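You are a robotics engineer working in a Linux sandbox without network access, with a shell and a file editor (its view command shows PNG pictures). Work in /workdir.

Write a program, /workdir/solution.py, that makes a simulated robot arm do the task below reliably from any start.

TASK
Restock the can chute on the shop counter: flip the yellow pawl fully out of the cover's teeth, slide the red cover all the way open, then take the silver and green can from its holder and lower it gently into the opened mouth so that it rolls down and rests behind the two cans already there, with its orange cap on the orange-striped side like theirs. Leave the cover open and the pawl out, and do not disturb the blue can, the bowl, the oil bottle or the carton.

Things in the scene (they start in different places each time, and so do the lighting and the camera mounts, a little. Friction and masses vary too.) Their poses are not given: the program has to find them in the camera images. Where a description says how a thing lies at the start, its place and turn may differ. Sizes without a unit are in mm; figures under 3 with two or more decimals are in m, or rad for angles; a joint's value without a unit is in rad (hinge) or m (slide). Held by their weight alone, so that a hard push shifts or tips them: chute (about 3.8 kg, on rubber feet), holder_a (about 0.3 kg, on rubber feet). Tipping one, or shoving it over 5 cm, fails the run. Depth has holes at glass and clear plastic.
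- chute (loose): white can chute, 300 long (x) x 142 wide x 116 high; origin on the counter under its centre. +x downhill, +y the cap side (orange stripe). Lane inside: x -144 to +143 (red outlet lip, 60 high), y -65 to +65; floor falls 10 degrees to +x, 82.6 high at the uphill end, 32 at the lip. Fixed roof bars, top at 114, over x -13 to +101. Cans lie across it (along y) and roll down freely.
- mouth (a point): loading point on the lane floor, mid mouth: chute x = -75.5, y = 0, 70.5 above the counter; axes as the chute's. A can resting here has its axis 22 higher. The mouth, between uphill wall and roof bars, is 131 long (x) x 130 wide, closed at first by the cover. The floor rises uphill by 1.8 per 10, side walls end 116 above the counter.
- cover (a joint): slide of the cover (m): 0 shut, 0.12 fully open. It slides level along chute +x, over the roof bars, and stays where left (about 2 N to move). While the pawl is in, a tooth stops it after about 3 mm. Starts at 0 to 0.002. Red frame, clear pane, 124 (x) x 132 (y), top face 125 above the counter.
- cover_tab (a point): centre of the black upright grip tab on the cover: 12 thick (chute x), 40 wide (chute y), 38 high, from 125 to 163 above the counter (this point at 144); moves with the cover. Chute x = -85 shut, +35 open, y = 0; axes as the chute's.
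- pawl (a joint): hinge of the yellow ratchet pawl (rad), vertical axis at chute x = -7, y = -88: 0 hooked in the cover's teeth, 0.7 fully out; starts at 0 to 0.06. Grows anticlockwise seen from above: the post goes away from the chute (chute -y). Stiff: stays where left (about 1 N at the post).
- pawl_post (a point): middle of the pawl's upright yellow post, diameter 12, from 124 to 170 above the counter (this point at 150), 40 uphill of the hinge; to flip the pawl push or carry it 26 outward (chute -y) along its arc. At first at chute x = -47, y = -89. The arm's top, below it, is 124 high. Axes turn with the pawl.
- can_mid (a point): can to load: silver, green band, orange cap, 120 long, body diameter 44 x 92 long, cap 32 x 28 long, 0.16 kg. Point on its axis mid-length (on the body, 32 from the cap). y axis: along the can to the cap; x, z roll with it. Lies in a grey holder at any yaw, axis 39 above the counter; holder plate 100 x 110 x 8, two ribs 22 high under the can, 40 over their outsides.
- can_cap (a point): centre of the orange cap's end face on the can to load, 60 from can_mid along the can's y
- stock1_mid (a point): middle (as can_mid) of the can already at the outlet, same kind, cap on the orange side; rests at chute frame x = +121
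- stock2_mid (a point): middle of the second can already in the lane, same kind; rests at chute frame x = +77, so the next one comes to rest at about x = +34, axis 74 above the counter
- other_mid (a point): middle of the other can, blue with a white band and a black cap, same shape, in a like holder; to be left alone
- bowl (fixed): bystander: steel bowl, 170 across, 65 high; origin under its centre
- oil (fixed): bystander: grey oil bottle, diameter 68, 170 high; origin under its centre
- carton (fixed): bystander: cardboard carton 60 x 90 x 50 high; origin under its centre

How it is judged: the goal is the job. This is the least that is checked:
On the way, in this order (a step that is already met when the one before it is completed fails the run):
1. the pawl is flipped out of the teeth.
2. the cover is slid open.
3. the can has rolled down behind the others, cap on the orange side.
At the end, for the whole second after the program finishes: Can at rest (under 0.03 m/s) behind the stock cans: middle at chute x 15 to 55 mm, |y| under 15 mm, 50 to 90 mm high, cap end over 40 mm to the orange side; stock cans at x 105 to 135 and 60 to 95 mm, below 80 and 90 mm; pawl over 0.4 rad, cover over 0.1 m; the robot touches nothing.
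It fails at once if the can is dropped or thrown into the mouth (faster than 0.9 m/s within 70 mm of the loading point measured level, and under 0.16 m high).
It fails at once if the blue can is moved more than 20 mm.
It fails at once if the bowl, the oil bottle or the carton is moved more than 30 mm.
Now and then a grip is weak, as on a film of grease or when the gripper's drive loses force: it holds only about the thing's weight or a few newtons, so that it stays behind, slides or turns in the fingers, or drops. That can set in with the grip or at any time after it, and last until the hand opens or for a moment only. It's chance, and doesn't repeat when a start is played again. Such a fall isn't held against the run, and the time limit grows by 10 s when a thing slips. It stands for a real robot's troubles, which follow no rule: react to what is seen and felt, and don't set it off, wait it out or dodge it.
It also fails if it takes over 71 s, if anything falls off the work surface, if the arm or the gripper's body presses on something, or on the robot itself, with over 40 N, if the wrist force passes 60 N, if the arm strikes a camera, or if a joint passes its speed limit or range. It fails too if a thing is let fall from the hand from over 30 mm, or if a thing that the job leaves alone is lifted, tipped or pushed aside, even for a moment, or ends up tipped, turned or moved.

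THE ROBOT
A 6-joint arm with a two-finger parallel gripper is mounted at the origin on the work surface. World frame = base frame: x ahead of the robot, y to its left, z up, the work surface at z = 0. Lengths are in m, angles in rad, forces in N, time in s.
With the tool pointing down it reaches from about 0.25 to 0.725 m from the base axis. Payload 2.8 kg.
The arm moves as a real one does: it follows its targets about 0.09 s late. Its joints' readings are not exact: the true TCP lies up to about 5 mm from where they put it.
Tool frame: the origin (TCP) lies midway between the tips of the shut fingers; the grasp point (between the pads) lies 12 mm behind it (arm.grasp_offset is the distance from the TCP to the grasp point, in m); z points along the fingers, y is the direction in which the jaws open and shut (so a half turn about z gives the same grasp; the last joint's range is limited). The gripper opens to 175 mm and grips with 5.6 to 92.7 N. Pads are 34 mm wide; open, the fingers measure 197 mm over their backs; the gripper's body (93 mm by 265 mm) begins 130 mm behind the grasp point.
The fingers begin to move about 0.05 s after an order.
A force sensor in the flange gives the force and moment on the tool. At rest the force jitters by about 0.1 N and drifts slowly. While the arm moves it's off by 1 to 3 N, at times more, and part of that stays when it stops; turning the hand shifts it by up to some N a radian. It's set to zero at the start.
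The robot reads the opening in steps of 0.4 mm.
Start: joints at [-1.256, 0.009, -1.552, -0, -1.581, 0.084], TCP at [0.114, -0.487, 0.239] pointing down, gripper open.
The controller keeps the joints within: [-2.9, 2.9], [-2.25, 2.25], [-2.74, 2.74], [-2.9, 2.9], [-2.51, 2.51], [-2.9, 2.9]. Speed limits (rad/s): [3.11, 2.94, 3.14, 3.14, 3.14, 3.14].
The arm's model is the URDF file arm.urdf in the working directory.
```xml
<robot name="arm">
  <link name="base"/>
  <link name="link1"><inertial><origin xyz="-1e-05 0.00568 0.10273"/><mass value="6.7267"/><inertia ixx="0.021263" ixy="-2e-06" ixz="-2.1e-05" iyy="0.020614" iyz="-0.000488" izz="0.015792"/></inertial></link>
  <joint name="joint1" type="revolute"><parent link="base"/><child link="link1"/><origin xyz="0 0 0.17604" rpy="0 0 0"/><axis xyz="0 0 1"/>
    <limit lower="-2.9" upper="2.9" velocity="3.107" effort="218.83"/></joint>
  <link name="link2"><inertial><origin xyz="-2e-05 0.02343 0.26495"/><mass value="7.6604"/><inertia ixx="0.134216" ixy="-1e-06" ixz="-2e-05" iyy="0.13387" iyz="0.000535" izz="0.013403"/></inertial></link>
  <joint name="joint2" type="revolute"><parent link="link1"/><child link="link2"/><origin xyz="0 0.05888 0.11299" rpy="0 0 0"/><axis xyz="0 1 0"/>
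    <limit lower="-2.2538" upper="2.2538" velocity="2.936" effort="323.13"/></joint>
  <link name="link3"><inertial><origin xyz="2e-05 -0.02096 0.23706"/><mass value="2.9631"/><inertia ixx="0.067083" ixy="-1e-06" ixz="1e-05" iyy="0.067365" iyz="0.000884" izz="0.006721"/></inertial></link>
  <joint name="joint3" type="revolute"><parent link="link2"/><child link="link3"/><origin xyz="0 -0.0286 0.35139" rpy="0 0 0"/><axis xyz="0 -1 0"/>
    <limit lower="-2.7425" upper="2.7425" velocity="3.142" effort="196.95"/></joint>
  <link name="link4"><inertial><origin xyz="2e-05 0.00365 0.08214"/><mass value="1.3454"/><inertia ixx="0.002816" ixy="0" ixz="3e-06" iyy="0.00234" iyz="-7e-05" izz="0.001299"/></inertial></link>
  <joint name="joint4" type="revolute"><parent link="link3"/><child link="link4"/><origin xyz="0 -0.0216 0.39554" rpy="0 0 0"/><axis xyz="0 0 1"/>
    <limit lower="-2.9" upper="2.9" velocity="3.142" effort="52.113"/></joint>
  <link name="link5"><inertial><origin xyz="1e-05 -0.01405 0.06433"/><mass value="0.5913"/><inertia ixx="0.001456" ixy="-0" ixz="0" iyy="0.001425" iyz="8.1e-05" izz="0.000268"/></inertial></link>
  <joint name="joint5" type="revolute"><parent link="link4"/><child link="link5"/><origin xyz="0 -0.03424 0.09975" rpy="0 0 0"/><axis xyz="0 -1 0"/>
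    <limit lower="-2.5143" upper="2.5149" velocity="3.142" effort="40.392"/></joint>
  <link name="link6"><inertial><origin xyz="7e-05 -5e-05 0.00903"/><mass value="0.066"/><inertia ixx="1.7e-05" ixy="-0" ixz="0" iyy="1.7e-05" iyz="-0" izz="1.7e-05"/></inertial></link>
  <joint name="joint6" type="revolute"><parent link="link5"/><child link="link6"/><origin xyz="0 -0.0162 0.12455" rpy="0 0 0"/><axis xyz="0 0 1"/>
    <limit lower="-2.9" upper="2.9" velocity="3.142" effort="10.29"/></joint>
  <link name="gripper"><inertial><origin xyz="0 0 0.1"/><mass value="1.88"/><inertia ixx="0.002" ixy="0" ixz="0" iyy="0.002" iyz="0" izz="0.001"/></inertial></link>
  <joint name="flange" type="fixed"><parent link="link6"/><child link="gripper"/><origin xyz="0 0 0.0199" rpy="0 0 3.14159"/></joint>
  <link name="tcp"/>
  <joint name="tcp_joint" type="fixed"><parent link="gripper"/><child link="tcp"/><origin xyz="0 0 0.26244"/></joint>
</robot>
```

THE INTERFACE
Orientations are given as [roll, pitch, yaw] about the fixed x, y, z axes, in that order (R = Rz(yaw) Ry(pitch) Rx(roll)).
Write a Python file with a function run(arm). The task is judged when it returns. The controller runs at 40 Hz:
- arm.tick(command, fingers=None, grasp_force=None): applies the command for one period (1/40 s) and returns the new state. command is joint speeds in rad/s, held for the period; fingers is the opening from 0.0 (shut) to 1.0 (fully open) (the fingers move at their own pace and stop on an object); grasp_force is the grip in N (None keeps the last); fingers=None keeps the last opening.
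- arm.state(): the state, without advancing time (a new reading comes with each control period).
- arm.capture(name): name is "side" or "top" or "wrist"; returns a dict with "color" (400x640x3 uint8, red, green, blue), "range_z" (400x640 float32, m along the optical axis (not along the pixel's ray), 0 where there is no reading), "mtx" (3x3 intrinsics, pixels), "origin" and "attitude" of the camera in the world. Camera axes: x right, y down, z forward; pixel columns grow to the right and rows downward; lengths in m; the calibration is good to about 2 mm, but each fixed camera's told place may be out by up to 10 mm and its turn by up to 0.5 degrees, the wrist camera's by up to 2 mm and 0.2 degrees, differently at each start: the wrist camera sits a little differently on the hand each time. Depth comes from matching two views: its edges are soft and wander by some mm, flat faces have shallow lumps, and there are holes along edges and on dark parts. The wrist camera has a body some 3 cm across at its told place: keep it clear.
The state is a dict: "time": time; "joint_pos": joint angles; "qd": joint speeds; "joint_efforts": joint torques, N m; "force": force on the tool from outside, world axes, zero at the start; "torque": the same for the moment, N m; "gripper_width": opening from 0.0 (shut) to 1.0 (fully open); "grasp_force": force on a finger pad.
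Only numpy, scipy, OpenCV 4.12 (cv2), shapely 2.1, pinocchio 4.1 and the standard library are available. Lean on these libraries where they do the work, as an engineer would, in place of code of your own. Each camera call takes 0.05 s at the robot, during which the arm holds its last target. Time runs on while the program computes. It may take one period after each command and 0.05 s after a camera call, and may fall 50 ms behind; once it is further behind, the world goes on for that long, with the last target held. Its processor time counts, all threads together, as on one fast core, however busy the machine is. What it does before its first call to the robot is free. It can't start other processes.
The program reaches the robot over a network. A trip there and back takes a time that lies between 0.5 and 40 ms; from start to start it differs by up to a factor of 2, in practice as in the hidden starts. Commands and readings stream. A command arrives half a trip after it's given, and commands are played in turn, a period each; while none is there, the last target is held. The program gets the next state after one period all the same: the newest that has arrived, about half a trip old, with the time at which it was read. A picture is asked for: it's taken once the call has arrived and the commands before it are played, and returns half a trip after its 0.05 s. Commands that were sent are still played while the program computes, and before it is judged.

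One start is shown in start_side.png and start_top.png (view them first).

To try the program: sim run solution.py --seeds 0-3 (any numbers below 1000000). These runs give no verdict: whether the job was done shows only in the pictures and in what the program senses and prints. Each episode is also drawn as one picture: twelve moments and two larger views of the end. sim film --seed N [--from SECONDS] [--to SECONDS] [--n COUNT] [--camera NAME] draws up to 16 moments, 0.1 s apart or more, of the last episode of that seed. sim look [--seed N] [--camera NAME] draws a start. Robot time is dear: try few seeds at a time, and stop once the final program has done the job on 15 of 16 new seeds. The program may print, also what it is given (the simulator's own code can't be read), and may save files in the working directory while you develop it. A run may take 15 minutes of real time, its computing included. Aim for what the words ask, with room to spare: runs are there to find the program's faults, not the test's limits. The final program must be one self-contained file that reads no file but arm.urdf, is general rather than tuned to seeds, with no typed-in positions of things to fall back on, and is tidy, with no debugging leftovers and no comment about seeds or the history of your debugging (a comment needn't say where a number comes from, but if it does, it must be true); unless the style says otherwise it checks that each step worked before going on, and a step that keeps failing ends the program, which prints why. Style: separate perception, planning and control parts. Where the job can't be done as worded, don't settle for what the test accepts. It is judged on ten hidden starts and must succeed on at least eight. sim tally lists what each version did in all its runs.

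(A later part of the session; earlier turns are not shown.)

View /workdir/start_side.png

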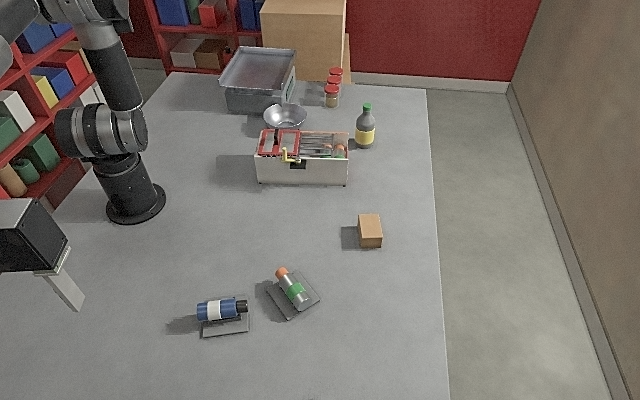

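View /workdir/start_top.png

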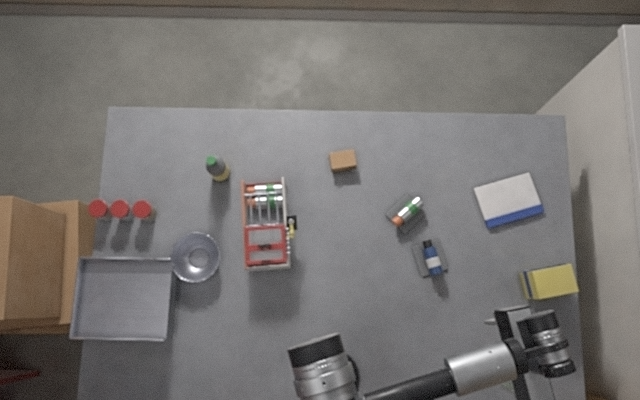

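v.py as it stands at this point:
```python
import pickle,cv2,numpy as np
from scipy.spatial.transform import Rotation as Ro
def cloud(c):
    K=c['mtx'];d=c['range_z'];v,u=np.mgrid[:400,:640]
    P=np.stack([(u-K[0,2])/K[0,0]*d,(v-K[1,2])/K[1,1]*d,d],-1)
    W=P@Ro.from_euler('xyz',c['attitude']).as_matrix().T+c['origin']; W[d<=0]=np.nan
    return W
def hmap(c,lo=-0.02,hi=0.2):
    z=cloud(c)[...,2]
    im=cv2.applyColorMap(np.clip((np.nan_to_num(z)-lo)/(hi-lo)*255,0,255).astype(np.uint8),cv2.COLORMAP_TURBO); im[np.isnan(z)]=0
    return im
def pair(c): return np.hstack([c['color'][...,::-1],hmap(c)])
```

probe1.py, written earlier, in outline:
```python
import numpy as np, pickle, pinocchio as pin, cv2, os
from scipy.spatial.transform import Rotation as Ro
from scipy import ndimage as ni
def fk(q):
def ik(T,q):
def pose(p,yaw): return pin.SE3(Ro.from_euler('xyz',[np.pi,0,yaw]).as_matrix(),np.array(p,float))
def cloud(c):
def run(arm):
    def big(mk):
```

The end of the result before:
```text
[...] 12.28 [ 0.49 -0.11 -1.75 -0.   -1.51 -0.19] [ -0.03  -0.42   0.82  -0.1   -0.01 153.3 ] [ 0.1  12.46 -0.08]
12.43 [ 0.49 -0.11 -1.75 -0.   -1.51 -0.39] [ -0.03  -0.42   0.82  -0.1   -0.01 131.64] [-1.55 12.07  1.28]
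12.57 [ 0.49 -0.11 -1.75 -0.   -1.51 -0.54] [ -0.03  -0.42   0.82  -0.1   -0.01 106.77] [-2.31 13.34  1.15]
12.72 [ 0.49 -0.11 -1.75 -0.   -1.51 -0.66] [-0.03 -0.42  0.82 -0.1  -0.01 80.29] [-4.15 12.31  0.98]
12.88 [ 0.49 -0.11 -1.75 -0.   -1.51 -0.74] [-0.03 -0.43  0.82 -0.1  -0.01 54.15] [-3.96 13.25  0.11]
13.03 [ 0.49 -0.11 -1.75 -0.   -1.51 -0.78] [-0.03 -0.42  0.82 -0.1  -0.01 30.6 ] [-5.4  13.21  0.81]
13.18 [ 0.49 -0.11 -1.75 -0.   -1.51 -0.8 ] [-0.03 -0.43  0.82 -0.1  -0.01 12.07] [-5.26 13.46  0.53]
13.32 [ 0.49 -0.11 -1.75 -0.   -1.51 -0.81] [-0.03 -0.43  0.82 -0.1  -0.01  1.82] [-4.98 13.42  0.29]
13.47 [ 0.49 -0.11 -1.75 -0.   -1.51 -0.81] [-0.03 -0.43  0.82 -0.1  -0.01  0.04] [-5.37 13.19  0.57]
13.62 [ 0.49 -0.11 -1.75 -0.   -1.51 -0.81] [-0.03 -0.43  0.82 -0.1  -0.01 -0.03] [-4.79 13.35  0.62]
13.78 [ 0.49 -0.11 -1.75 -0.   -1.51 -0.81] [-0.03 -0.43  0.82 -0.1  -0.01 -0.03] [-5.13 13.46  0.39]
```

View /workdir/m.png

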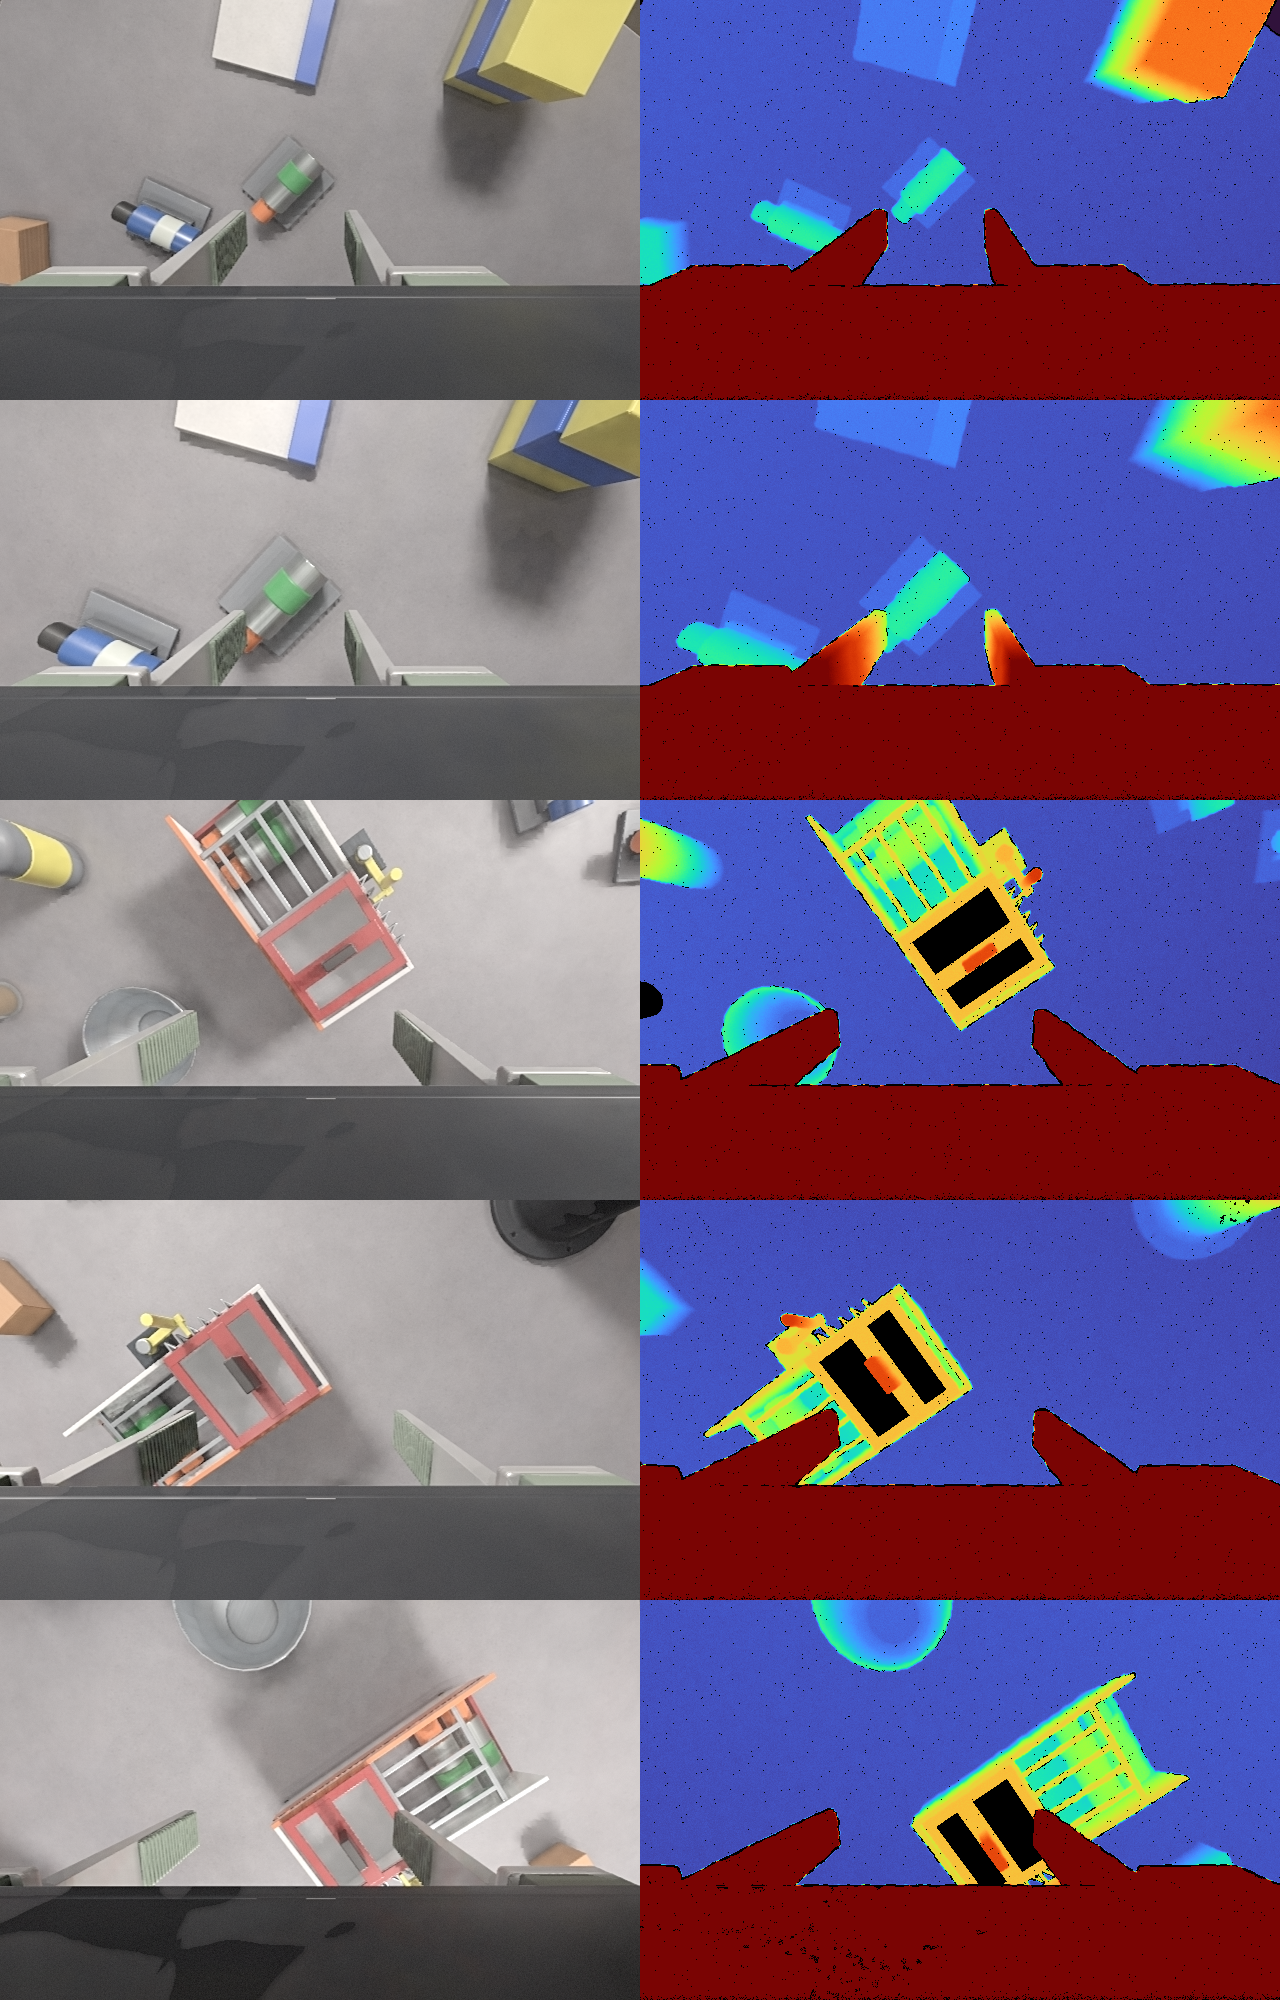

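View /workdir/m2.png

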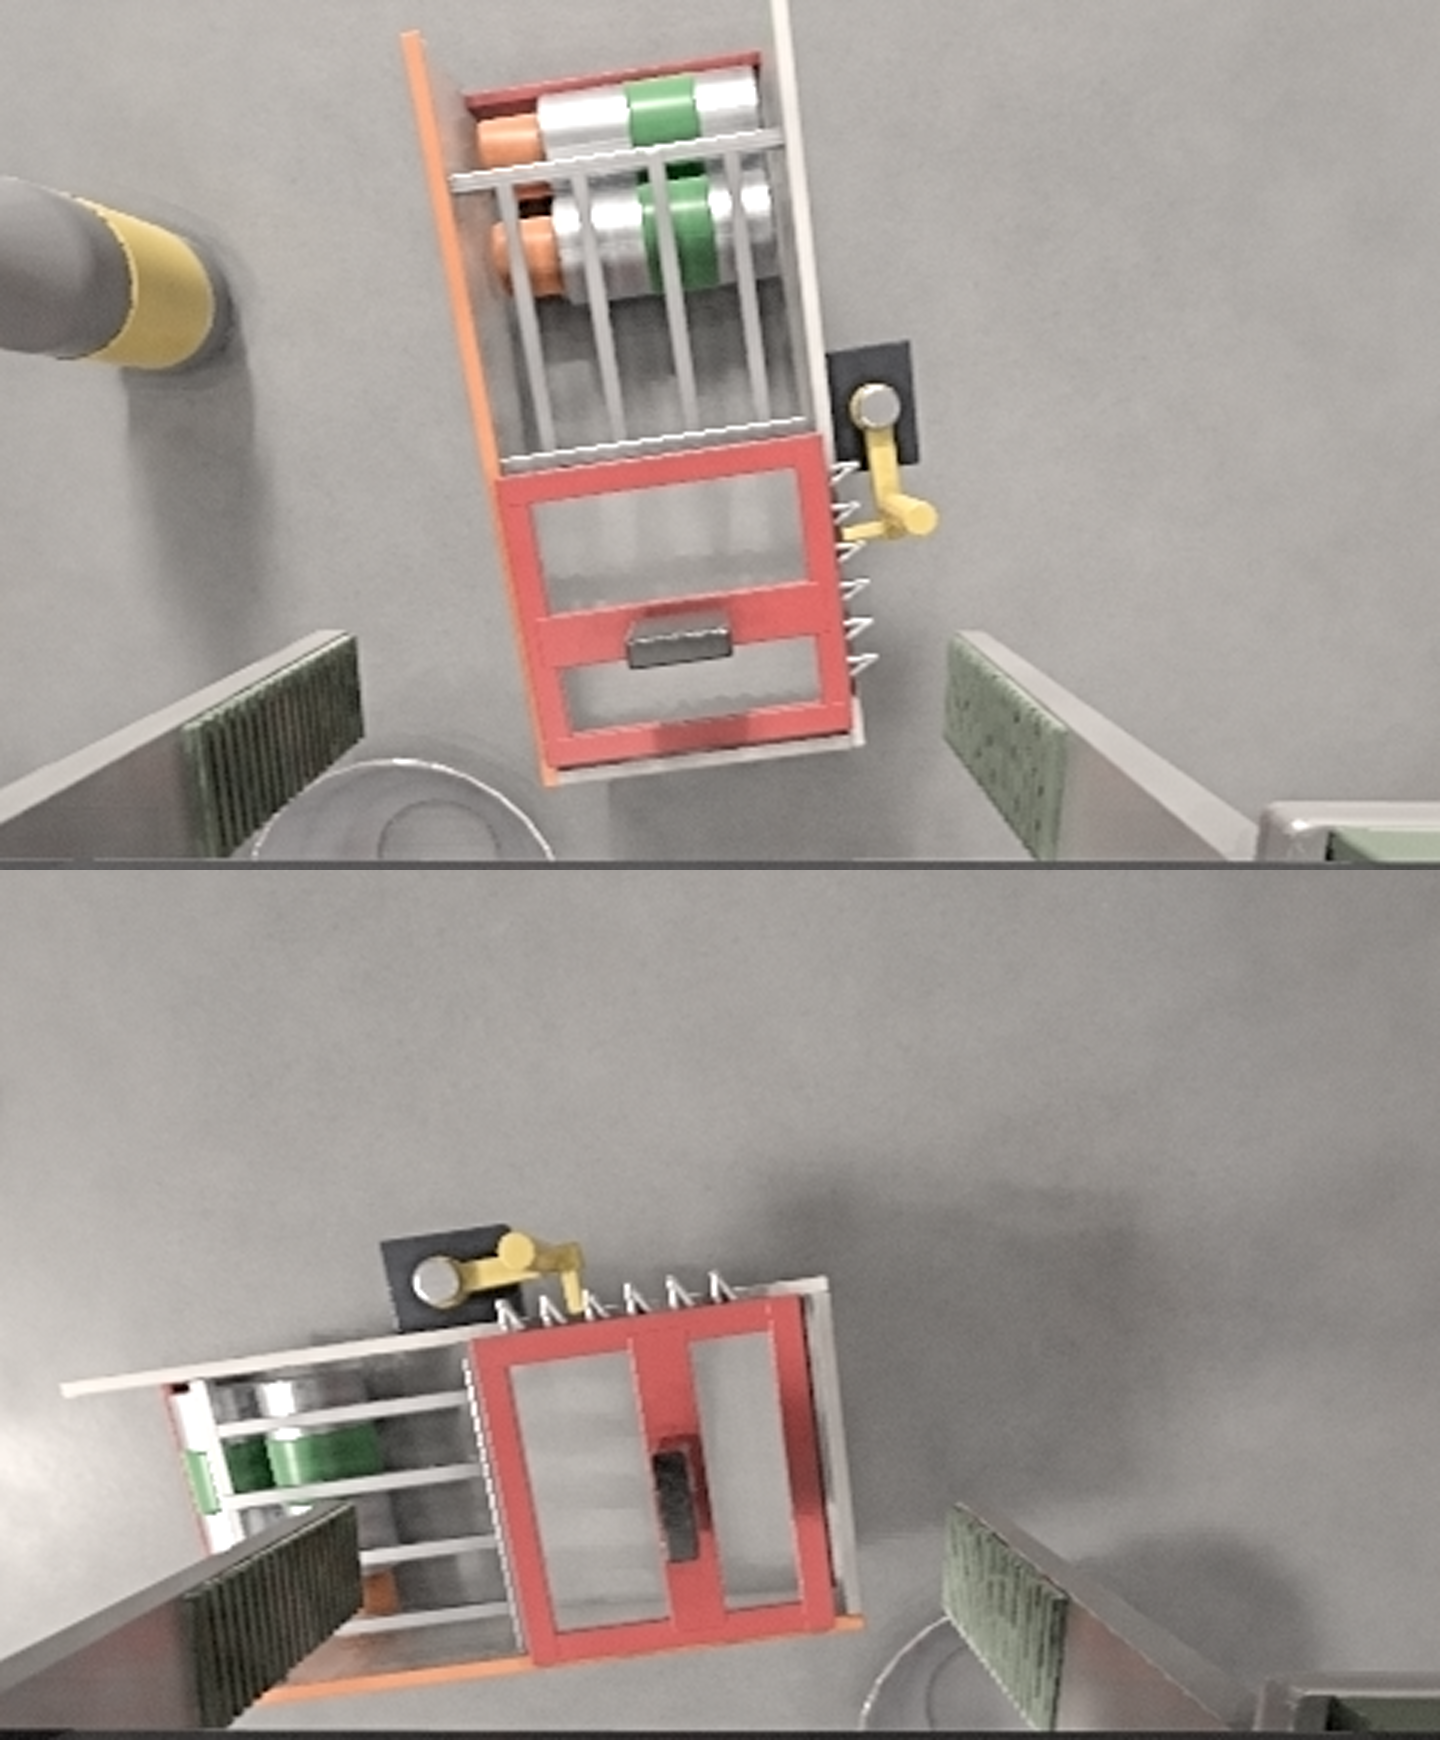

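```bash
cd /workdir; cat > g.py <<'E'
from v import *
from probe1 import fk
from scipy import ndimage as ni
np.set_printoptions(suppress=True,precision=1,linewidth=200)
def ortho(c,o,yaw,z,xr,yr,res=.00025):
    X,Y=np.meshgrid(np.arange(*xr,res),np.arange(yr[1],yr[0],-res))
    P=np.stack([o[0]+X*np.cos(yaw)-Y*np.sin(yaw),o[1]+X*np.sin(yaw)+Y*np.cos(yaw),X*0+z],-1)
    C=(P-c['origin'])@Ro.from_euler('xyz',c['attitude']).as_matrix()@c['mtx'].T
    im=cv2.remap(c['color'][...,::-1],(C[...,0]/C[...,2]).astype('f'),(C[...,1]/C[...,2]).astype('f'),cv2.INTER_CUBIC)
    for x in np.arange(-.3,.3,.01):
        for y in np.arange(-.2,.2,.01):
            cv2.circle(im,(int(round((x-xr[0])/res)),int(round((yr[1]-y)/res))),3 if abs(x)<1e-6 or abs(y)<1e-6 else 1,(255,0,0),-1)
    return im
ims=[]
for f in ('174','237'):
  d=pickle.load(open(f'data/p1_{f}.pkl','rb'))
  for k in ('ch0','ch1','ch2'):
    c=d[k];W=cloud(c);h=cv2.cvtColor(c['color'],cv2.COLOR_RGB2HSV).astype(int)
    r=((h[...,0]<4)|(h[...,0]>170))&(h[...,1]>90)&(abs(W[...,2]-.125)<.006)
    l,n=ni.label(r);r=l==1+np.bincount(l.ravel())[1:].argmax()
    R=cv2.minAreaRect((W[r][:,:2]*1e3).astype('f'));z=np.median(W[r][:,2])
    t=W[abs(W[...,2])<.007];A=np.c_[t[:,:2]-c['origin'][:2],np.ones(len(t))];co=np.linalg.lstsq(A,t[:,2],rcond=None)[0]
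    print(f,k,R,z,co*1e3,np.std(A@co-t[:,2]))
    a=np.radians((R[2]+45)%90-45)
    if k=='ch0': ims.append(ortho(c,np.array(R[0])/1e3,a,z,(-.09,.24),(-.12,.085)))
  for k in ('ch0','can2','up'):
    c=d[k];T=fk(c['q']);P=(cloud(c)-T.translation)@T.rotation*1e3
    print(k)
    for z in (0,-5,-10,-20,-40,-60,-80,-100,-120):
      m=(abs(P[...,2]-z)<2.5)&(abs(P[...,0])<40)
      print(z,[ (np.percentile(P[m&(P[...,1]*s>0)][:,1],[2,98]),np.percentile(P[m&(P[...,1]*s>0)][:,0],[2,98])) for s in(-1,1) if (m&(P[...,1]*s>0)).any()])
cv2.imwrite('m.png',np.vstack(ims))
ims=[]
for f in ('174','237'):
  d=pickle.load(open(f'data/p1_{f}.pkl','rb'));row=[]
  for k in('can0','can1'):
    c=d[k];W=cloud(c);h=cv2.cvtColor(c['color'],cv2.COLOR_RGB2HSV).astype(int)
    if k=='can0':
      g=W[(abs(h[...,0]-65)<15)&(h[...,1]>80)&(W[...,2]<.07)].mean(0);o=W[(abs(h[...,0]-9)<5)&(h[...,1]>100)&(np.linalg.norm(W-g,axis=-1)<.1)].mean(0)
      print(g*1e3,o*1e3,np.linalg.norm((g-o)[:2]))
    row.append(ortho(c,g,np.arctan2(*(o-g)[1::-1]),.055,(-.08,.1),(-.07,.07)))
  ims.append(np.hstack(row))
cv2.imwrite('m2.png',np.vstack(ims))
E
python3 g.py
```

View /workdir/m.png

View /workdir/m2.png

```text
174 ch0 ((472.4347229003906, 123.67809295654297), (121.68670654296875, 130.92984008789062), 19.443098068237305) 0.12474008292340558 [ 4.4  4.3 -0.3] 0.0013529077302787023
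174 ch1 ((476.67242431640625, 121.66177368164062), (123.352783203125, 131.49021911621094), 19.274580001831055) 0.1247478015385104 [ 3.4  4.5 -0.9] 0.001316422216477004
174 ch2 ((465.70721435546875, 136.72354125976562), (122.53176879882812, 96.25196075439453), 19.086780548095703) 0.12494310221568211 [4.  4.9 0. ] 0.0010812868174397271
ch0
0 [(array([-140.7,  -89.4]), array([-17.3,  15.2])), (array([ 86.7, 211.4]), array([-31.7,  15.1]))]
-5 [(array([-113.3,  -88. ]), array([-18.6,  16.4])), (array([ 85.5, 119.9]), array([-25.8,  15.9]))]
-10 [(array([-115.8,  -87.9]), array([-20.2,  16.4])), (array([ 85.5, 101.7]), array([-14.9,  16.2]))]
-20 [(array([-102.5,  -88.1]), array([-16.9,  16. ])), (array([85.8, 98.4]), array([-15.7,  16.4]))]
-40 [(array([-108.7,  -87.7]), array([-16.,  16.])), (array([85.6, 97.4]), array([-14.7,  16.6]))]
-60 [(array([-127.8,  -88. ]), array([-14.,  16.])), (array([85.3, 97. ]), array([-15.2,  16.9]))]
-80 [(array([-98.4, -88.2]), array([-12. ,  16.1])), (array([85.7, 94.8]), array([-11.5,  16.9]))]
-100 [(array([-102. ,  -90.7]), array([-1.8, 16.4])), (array([ 85.8, 106.2]), array([-2.1, 16.9]))]
-120 [(array([-103. ,  -81.4]), array([ 8.2, 16.7])), (array([  7.9, 112.6]), array([ 7.8, 17.3]))]
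can2
0 [(array([-63.9, -46. ]), array([-32. ,  14.4])), (array([44.4, 57.1]), array([-22.2,   8.1]))]
-5 [(array([-57. , -44.9]), array([-7.5, 16.2])), (array([43. , 51.3]), array([-9.5, 16.7]))]
-10 [(array([-56.6, -44.7]), array([-15.5,  16.1])), (array([42.4, 55.8]), array([-21.7,  17.2]))]
-20 [(array([-62.4, -44.7]), array([-20.6,  16. ])), (array([42.1, 51.3]), array([-20.9,  16.9]))]
-40 [(array([-61.7, -44.3]), array([-17.7,  16.4])), (array([41.9, 55.9]), array([-18.6,  16.7]))]
-60 [(array([-62.7, -44.5]), array([-14.2,  16.6])), (array([41.8, 52.5]), array([-13.6,  16.7]))]
-80 [(array([-54.4, -44.6]), array([-12.6,  16.5])), (array([41.9, 52.2]), array([-12.4,  16.8]))]
-100 [(array([-62.4, -47.1]), array([-2.5, 16.4])), (array([44.5, 58.3]), array([-1.4, 17.1]))]
-120 [(array([-93. , -47.2]), array([ 8.3, 18.3])), (array([  8. , 116.2]), array([ 7.1, 18.8]))]
up
0 [(array([-17.5,  -5.4]), array([ 6.2, 15.2])), (array([4.6, 8.7]), array([ 3.5, 15. ]))]
-5 [(array([-14.7,  -2.4]), array([10.7, 16.4])), (array([2.3, 9. ]), array([-2.4, 16.3]))]
-10 [(array([-19.3,  -0.5]), array([ 3.4, 16.6])), (array([0.9, 9. ]), array([-5.1, 16.5]))]
-20 [(array([-10.9,  -0.1]), array([15. , 16.7])), (array([ 0.9, 33.9]), array([-16.2,  16.8]))]
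-40 [(array([-41.6,  -0.6]), array([ 0.7, 16.7])), (array([ 0.2, 54. ]), array([-18.8,  16.7]))]
-60 [(array([-28.1,  -0.5]), array([ 0.1, 16.9])), (array([ 0.5, 10.9]), array([-5.3, 16.4]))]
-80 [(array([-13. ,  -0.3]), array([ 1.9, 16.2])), (array([ 0.1, 11. ]), array([ 8. , 16.6]))]
-100 [(array([-55.1,  -3.5]), array([ 8.3, 16.5])), (array([ 1. , 81.4]), array([-2.8, 16.9]))]
-120 [(array([-119.8,   -2.8]), array([ 7.7, 17.6])), (array([  3.2, 156.3]), array([ 7.6, 18.7]))]
237 ch0 ((412.8617248535156, 233.07073974609375), (133.89471435546875, 126.11109161376953), 76.87714385986328) 0.12331330941513724 [ 2.7  2.7 -2. ] 0.0014560244586295696
237 ch1 ((415.9286193847656, 234.78997802734375), (134.4400177001953, 125.75210571289062), 76.84642791748047) 0.1233417612137091 [ 1.3  6.2 -2.6] 0.0010322985054973248
237 ch2 ((415.3237609863281, 231.2393035888672), (132.25674438476562, 124.95543670654297), 76.82785034179688) 0.12339700937626547 [ 5.4  5.3 -1.5] 0.0012555345631500468
ch0
0 [(array([-110.6,  -87.2]), array([-32.4,  15.1])), (array([ 88.8, 164.1]), array([-30.5,  15.4]))]
-5 [(array([-112.2,  -86.4]), array([-26.3,  15.4])), (array([ 87.6, 105.1]), array([-27. ,  15.6]))]
-10 [(array([-107.3,  -86.4]), array([-27.9,  15.7])), (array([87.5, 95.8]), array([-16.9,  15.9]))]
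-20 [(array([-112.6,  -86.1]), array([-21.4,  15.1])), (array([ 87.6, 117.2]), array([-29.1,  16. ]))]
-40 [(array([-101.6,  -86.7]), array([-16.8,  15.9])), (array([ 87.3, 102.7]), array([-20.9,  15.8]))]
-60 [(array([-99.5, -86.5]), array([-17.5,  16. ])), (array([ 87.3, 140.3]), array([-14.9,  15.9]))]
-80 [(array([-98.7, -86.8]), array([-12.8,  15.7])), (array([87.4, 97.7]), array([-13.1,  15.8]))]
-100 [(array([-116.8,  -89.2]), array([-2.6, 15.8])), (array([ 89.7, 119.1]), array([-2.5, 16. ]))]
-120 [(array([-108.1,  -89.5]), array([ 8.3, 16. ])), (array([ 74.1, 141.4]), array([ 7.5, 17. ]))]
can2
0 [(array([-55.5, -44. ]), array([-30.5,  15.2])), (array([45., 52.]), array([-30.,  15.]))]
-5 [(array([-132.7,  -42.9]), array([-35.6,  15.7])), (array([44.3, 54.7]), array([-17.3,  16.1]))]
-10 [(array([-57.7, -42.8]), array([-22.3,  15.8])), (array([44. , 52.7]), array([-12.2,  16.2]))]
-20 [(array([-69.1, -42.6]), array([-22.7,  15.7])), (array([43.6, 58.7]), array([-20.3,  15.5]))]
-40 [(array([-72.4, -43. ]), array([-15.1,  16. ])), (array([43.6, 60.4]), array([-15.6,  16. ]))]
-60 [(array([-84.9, -42.9]), array([-19.7,  16.1])), (array([43.4, 60.7]), array([-14.2,  15.9]))]
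-80 [(array([-53.5, -43.4]), array([-12.9,  15.8])), (array([43.8, 53.3]), array([-13.3,  16.1]))]
-100 [(array([-113.7,  -39.7]), array([-3.2, 16. ])), (array([44.2, 74.6]), array([-3.3, 16.1]))]
-120 [(array([-82.1, -44.3]), array([ 7.8, 16.4])), (array([ 46. , 162.8]), array([ 6.9, 18.2]))]
up
0 [(array([-12.1,  -0.1]), array([10.9, 14.4])), (array([0.9, 9.7]), array([12.6, 15.3]))]
-5 [(array([-18.9,  -1.5]), array([-0.3, 16.1])), (array([4. , 9.9]), array([14.6, 15.6]))]
-10 [(array([-11.8,  -0.5]), array([11.5, 16.2])), (array([0.2, 9.9]), array([13.8, 15.7]))]
-20 [(array([-15.1,  -0.1]), array([ 6.3, 16.1])), (array([0.6, 9.4]), array([14.3, 16. ]))]
-40 [(array([-9.6, -0.2]), array([14.2, 15.7])), (array([  0.6, 219.9]), array([-35.7,  15.6]))]
-60 [(array([-126.8,   -0.5]), array([-23.3,  16. ])), (array([ 0.3, 12.3]), array([-2.4, 16.1]))]
-80 [(array([-10.5,  -0.1]), array([ 0.7, 15.9])), (array([ 0.4, 12. ]), array([ 8.4, 16. ]))]
-100 [(array([-33.9,  -2.8]), array([ 8.1, 16. ])), (array([ 3.2, 21.6]), array([ 9.5, 16. ]))]
-120 [(array([-117.1,   -1.2]), array([ 7.4, 18. ])), (array([  4.7, 117.1]), array([ 6.4, 18.5]))]
[ 480.9 -414.4   58.9] [ 492.8 -348.9   51.6] 0.06656512985489607
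[ 544.6 -388.5   56.7] [ 508.8 -333.    50. ] 0.0660748485643916
```

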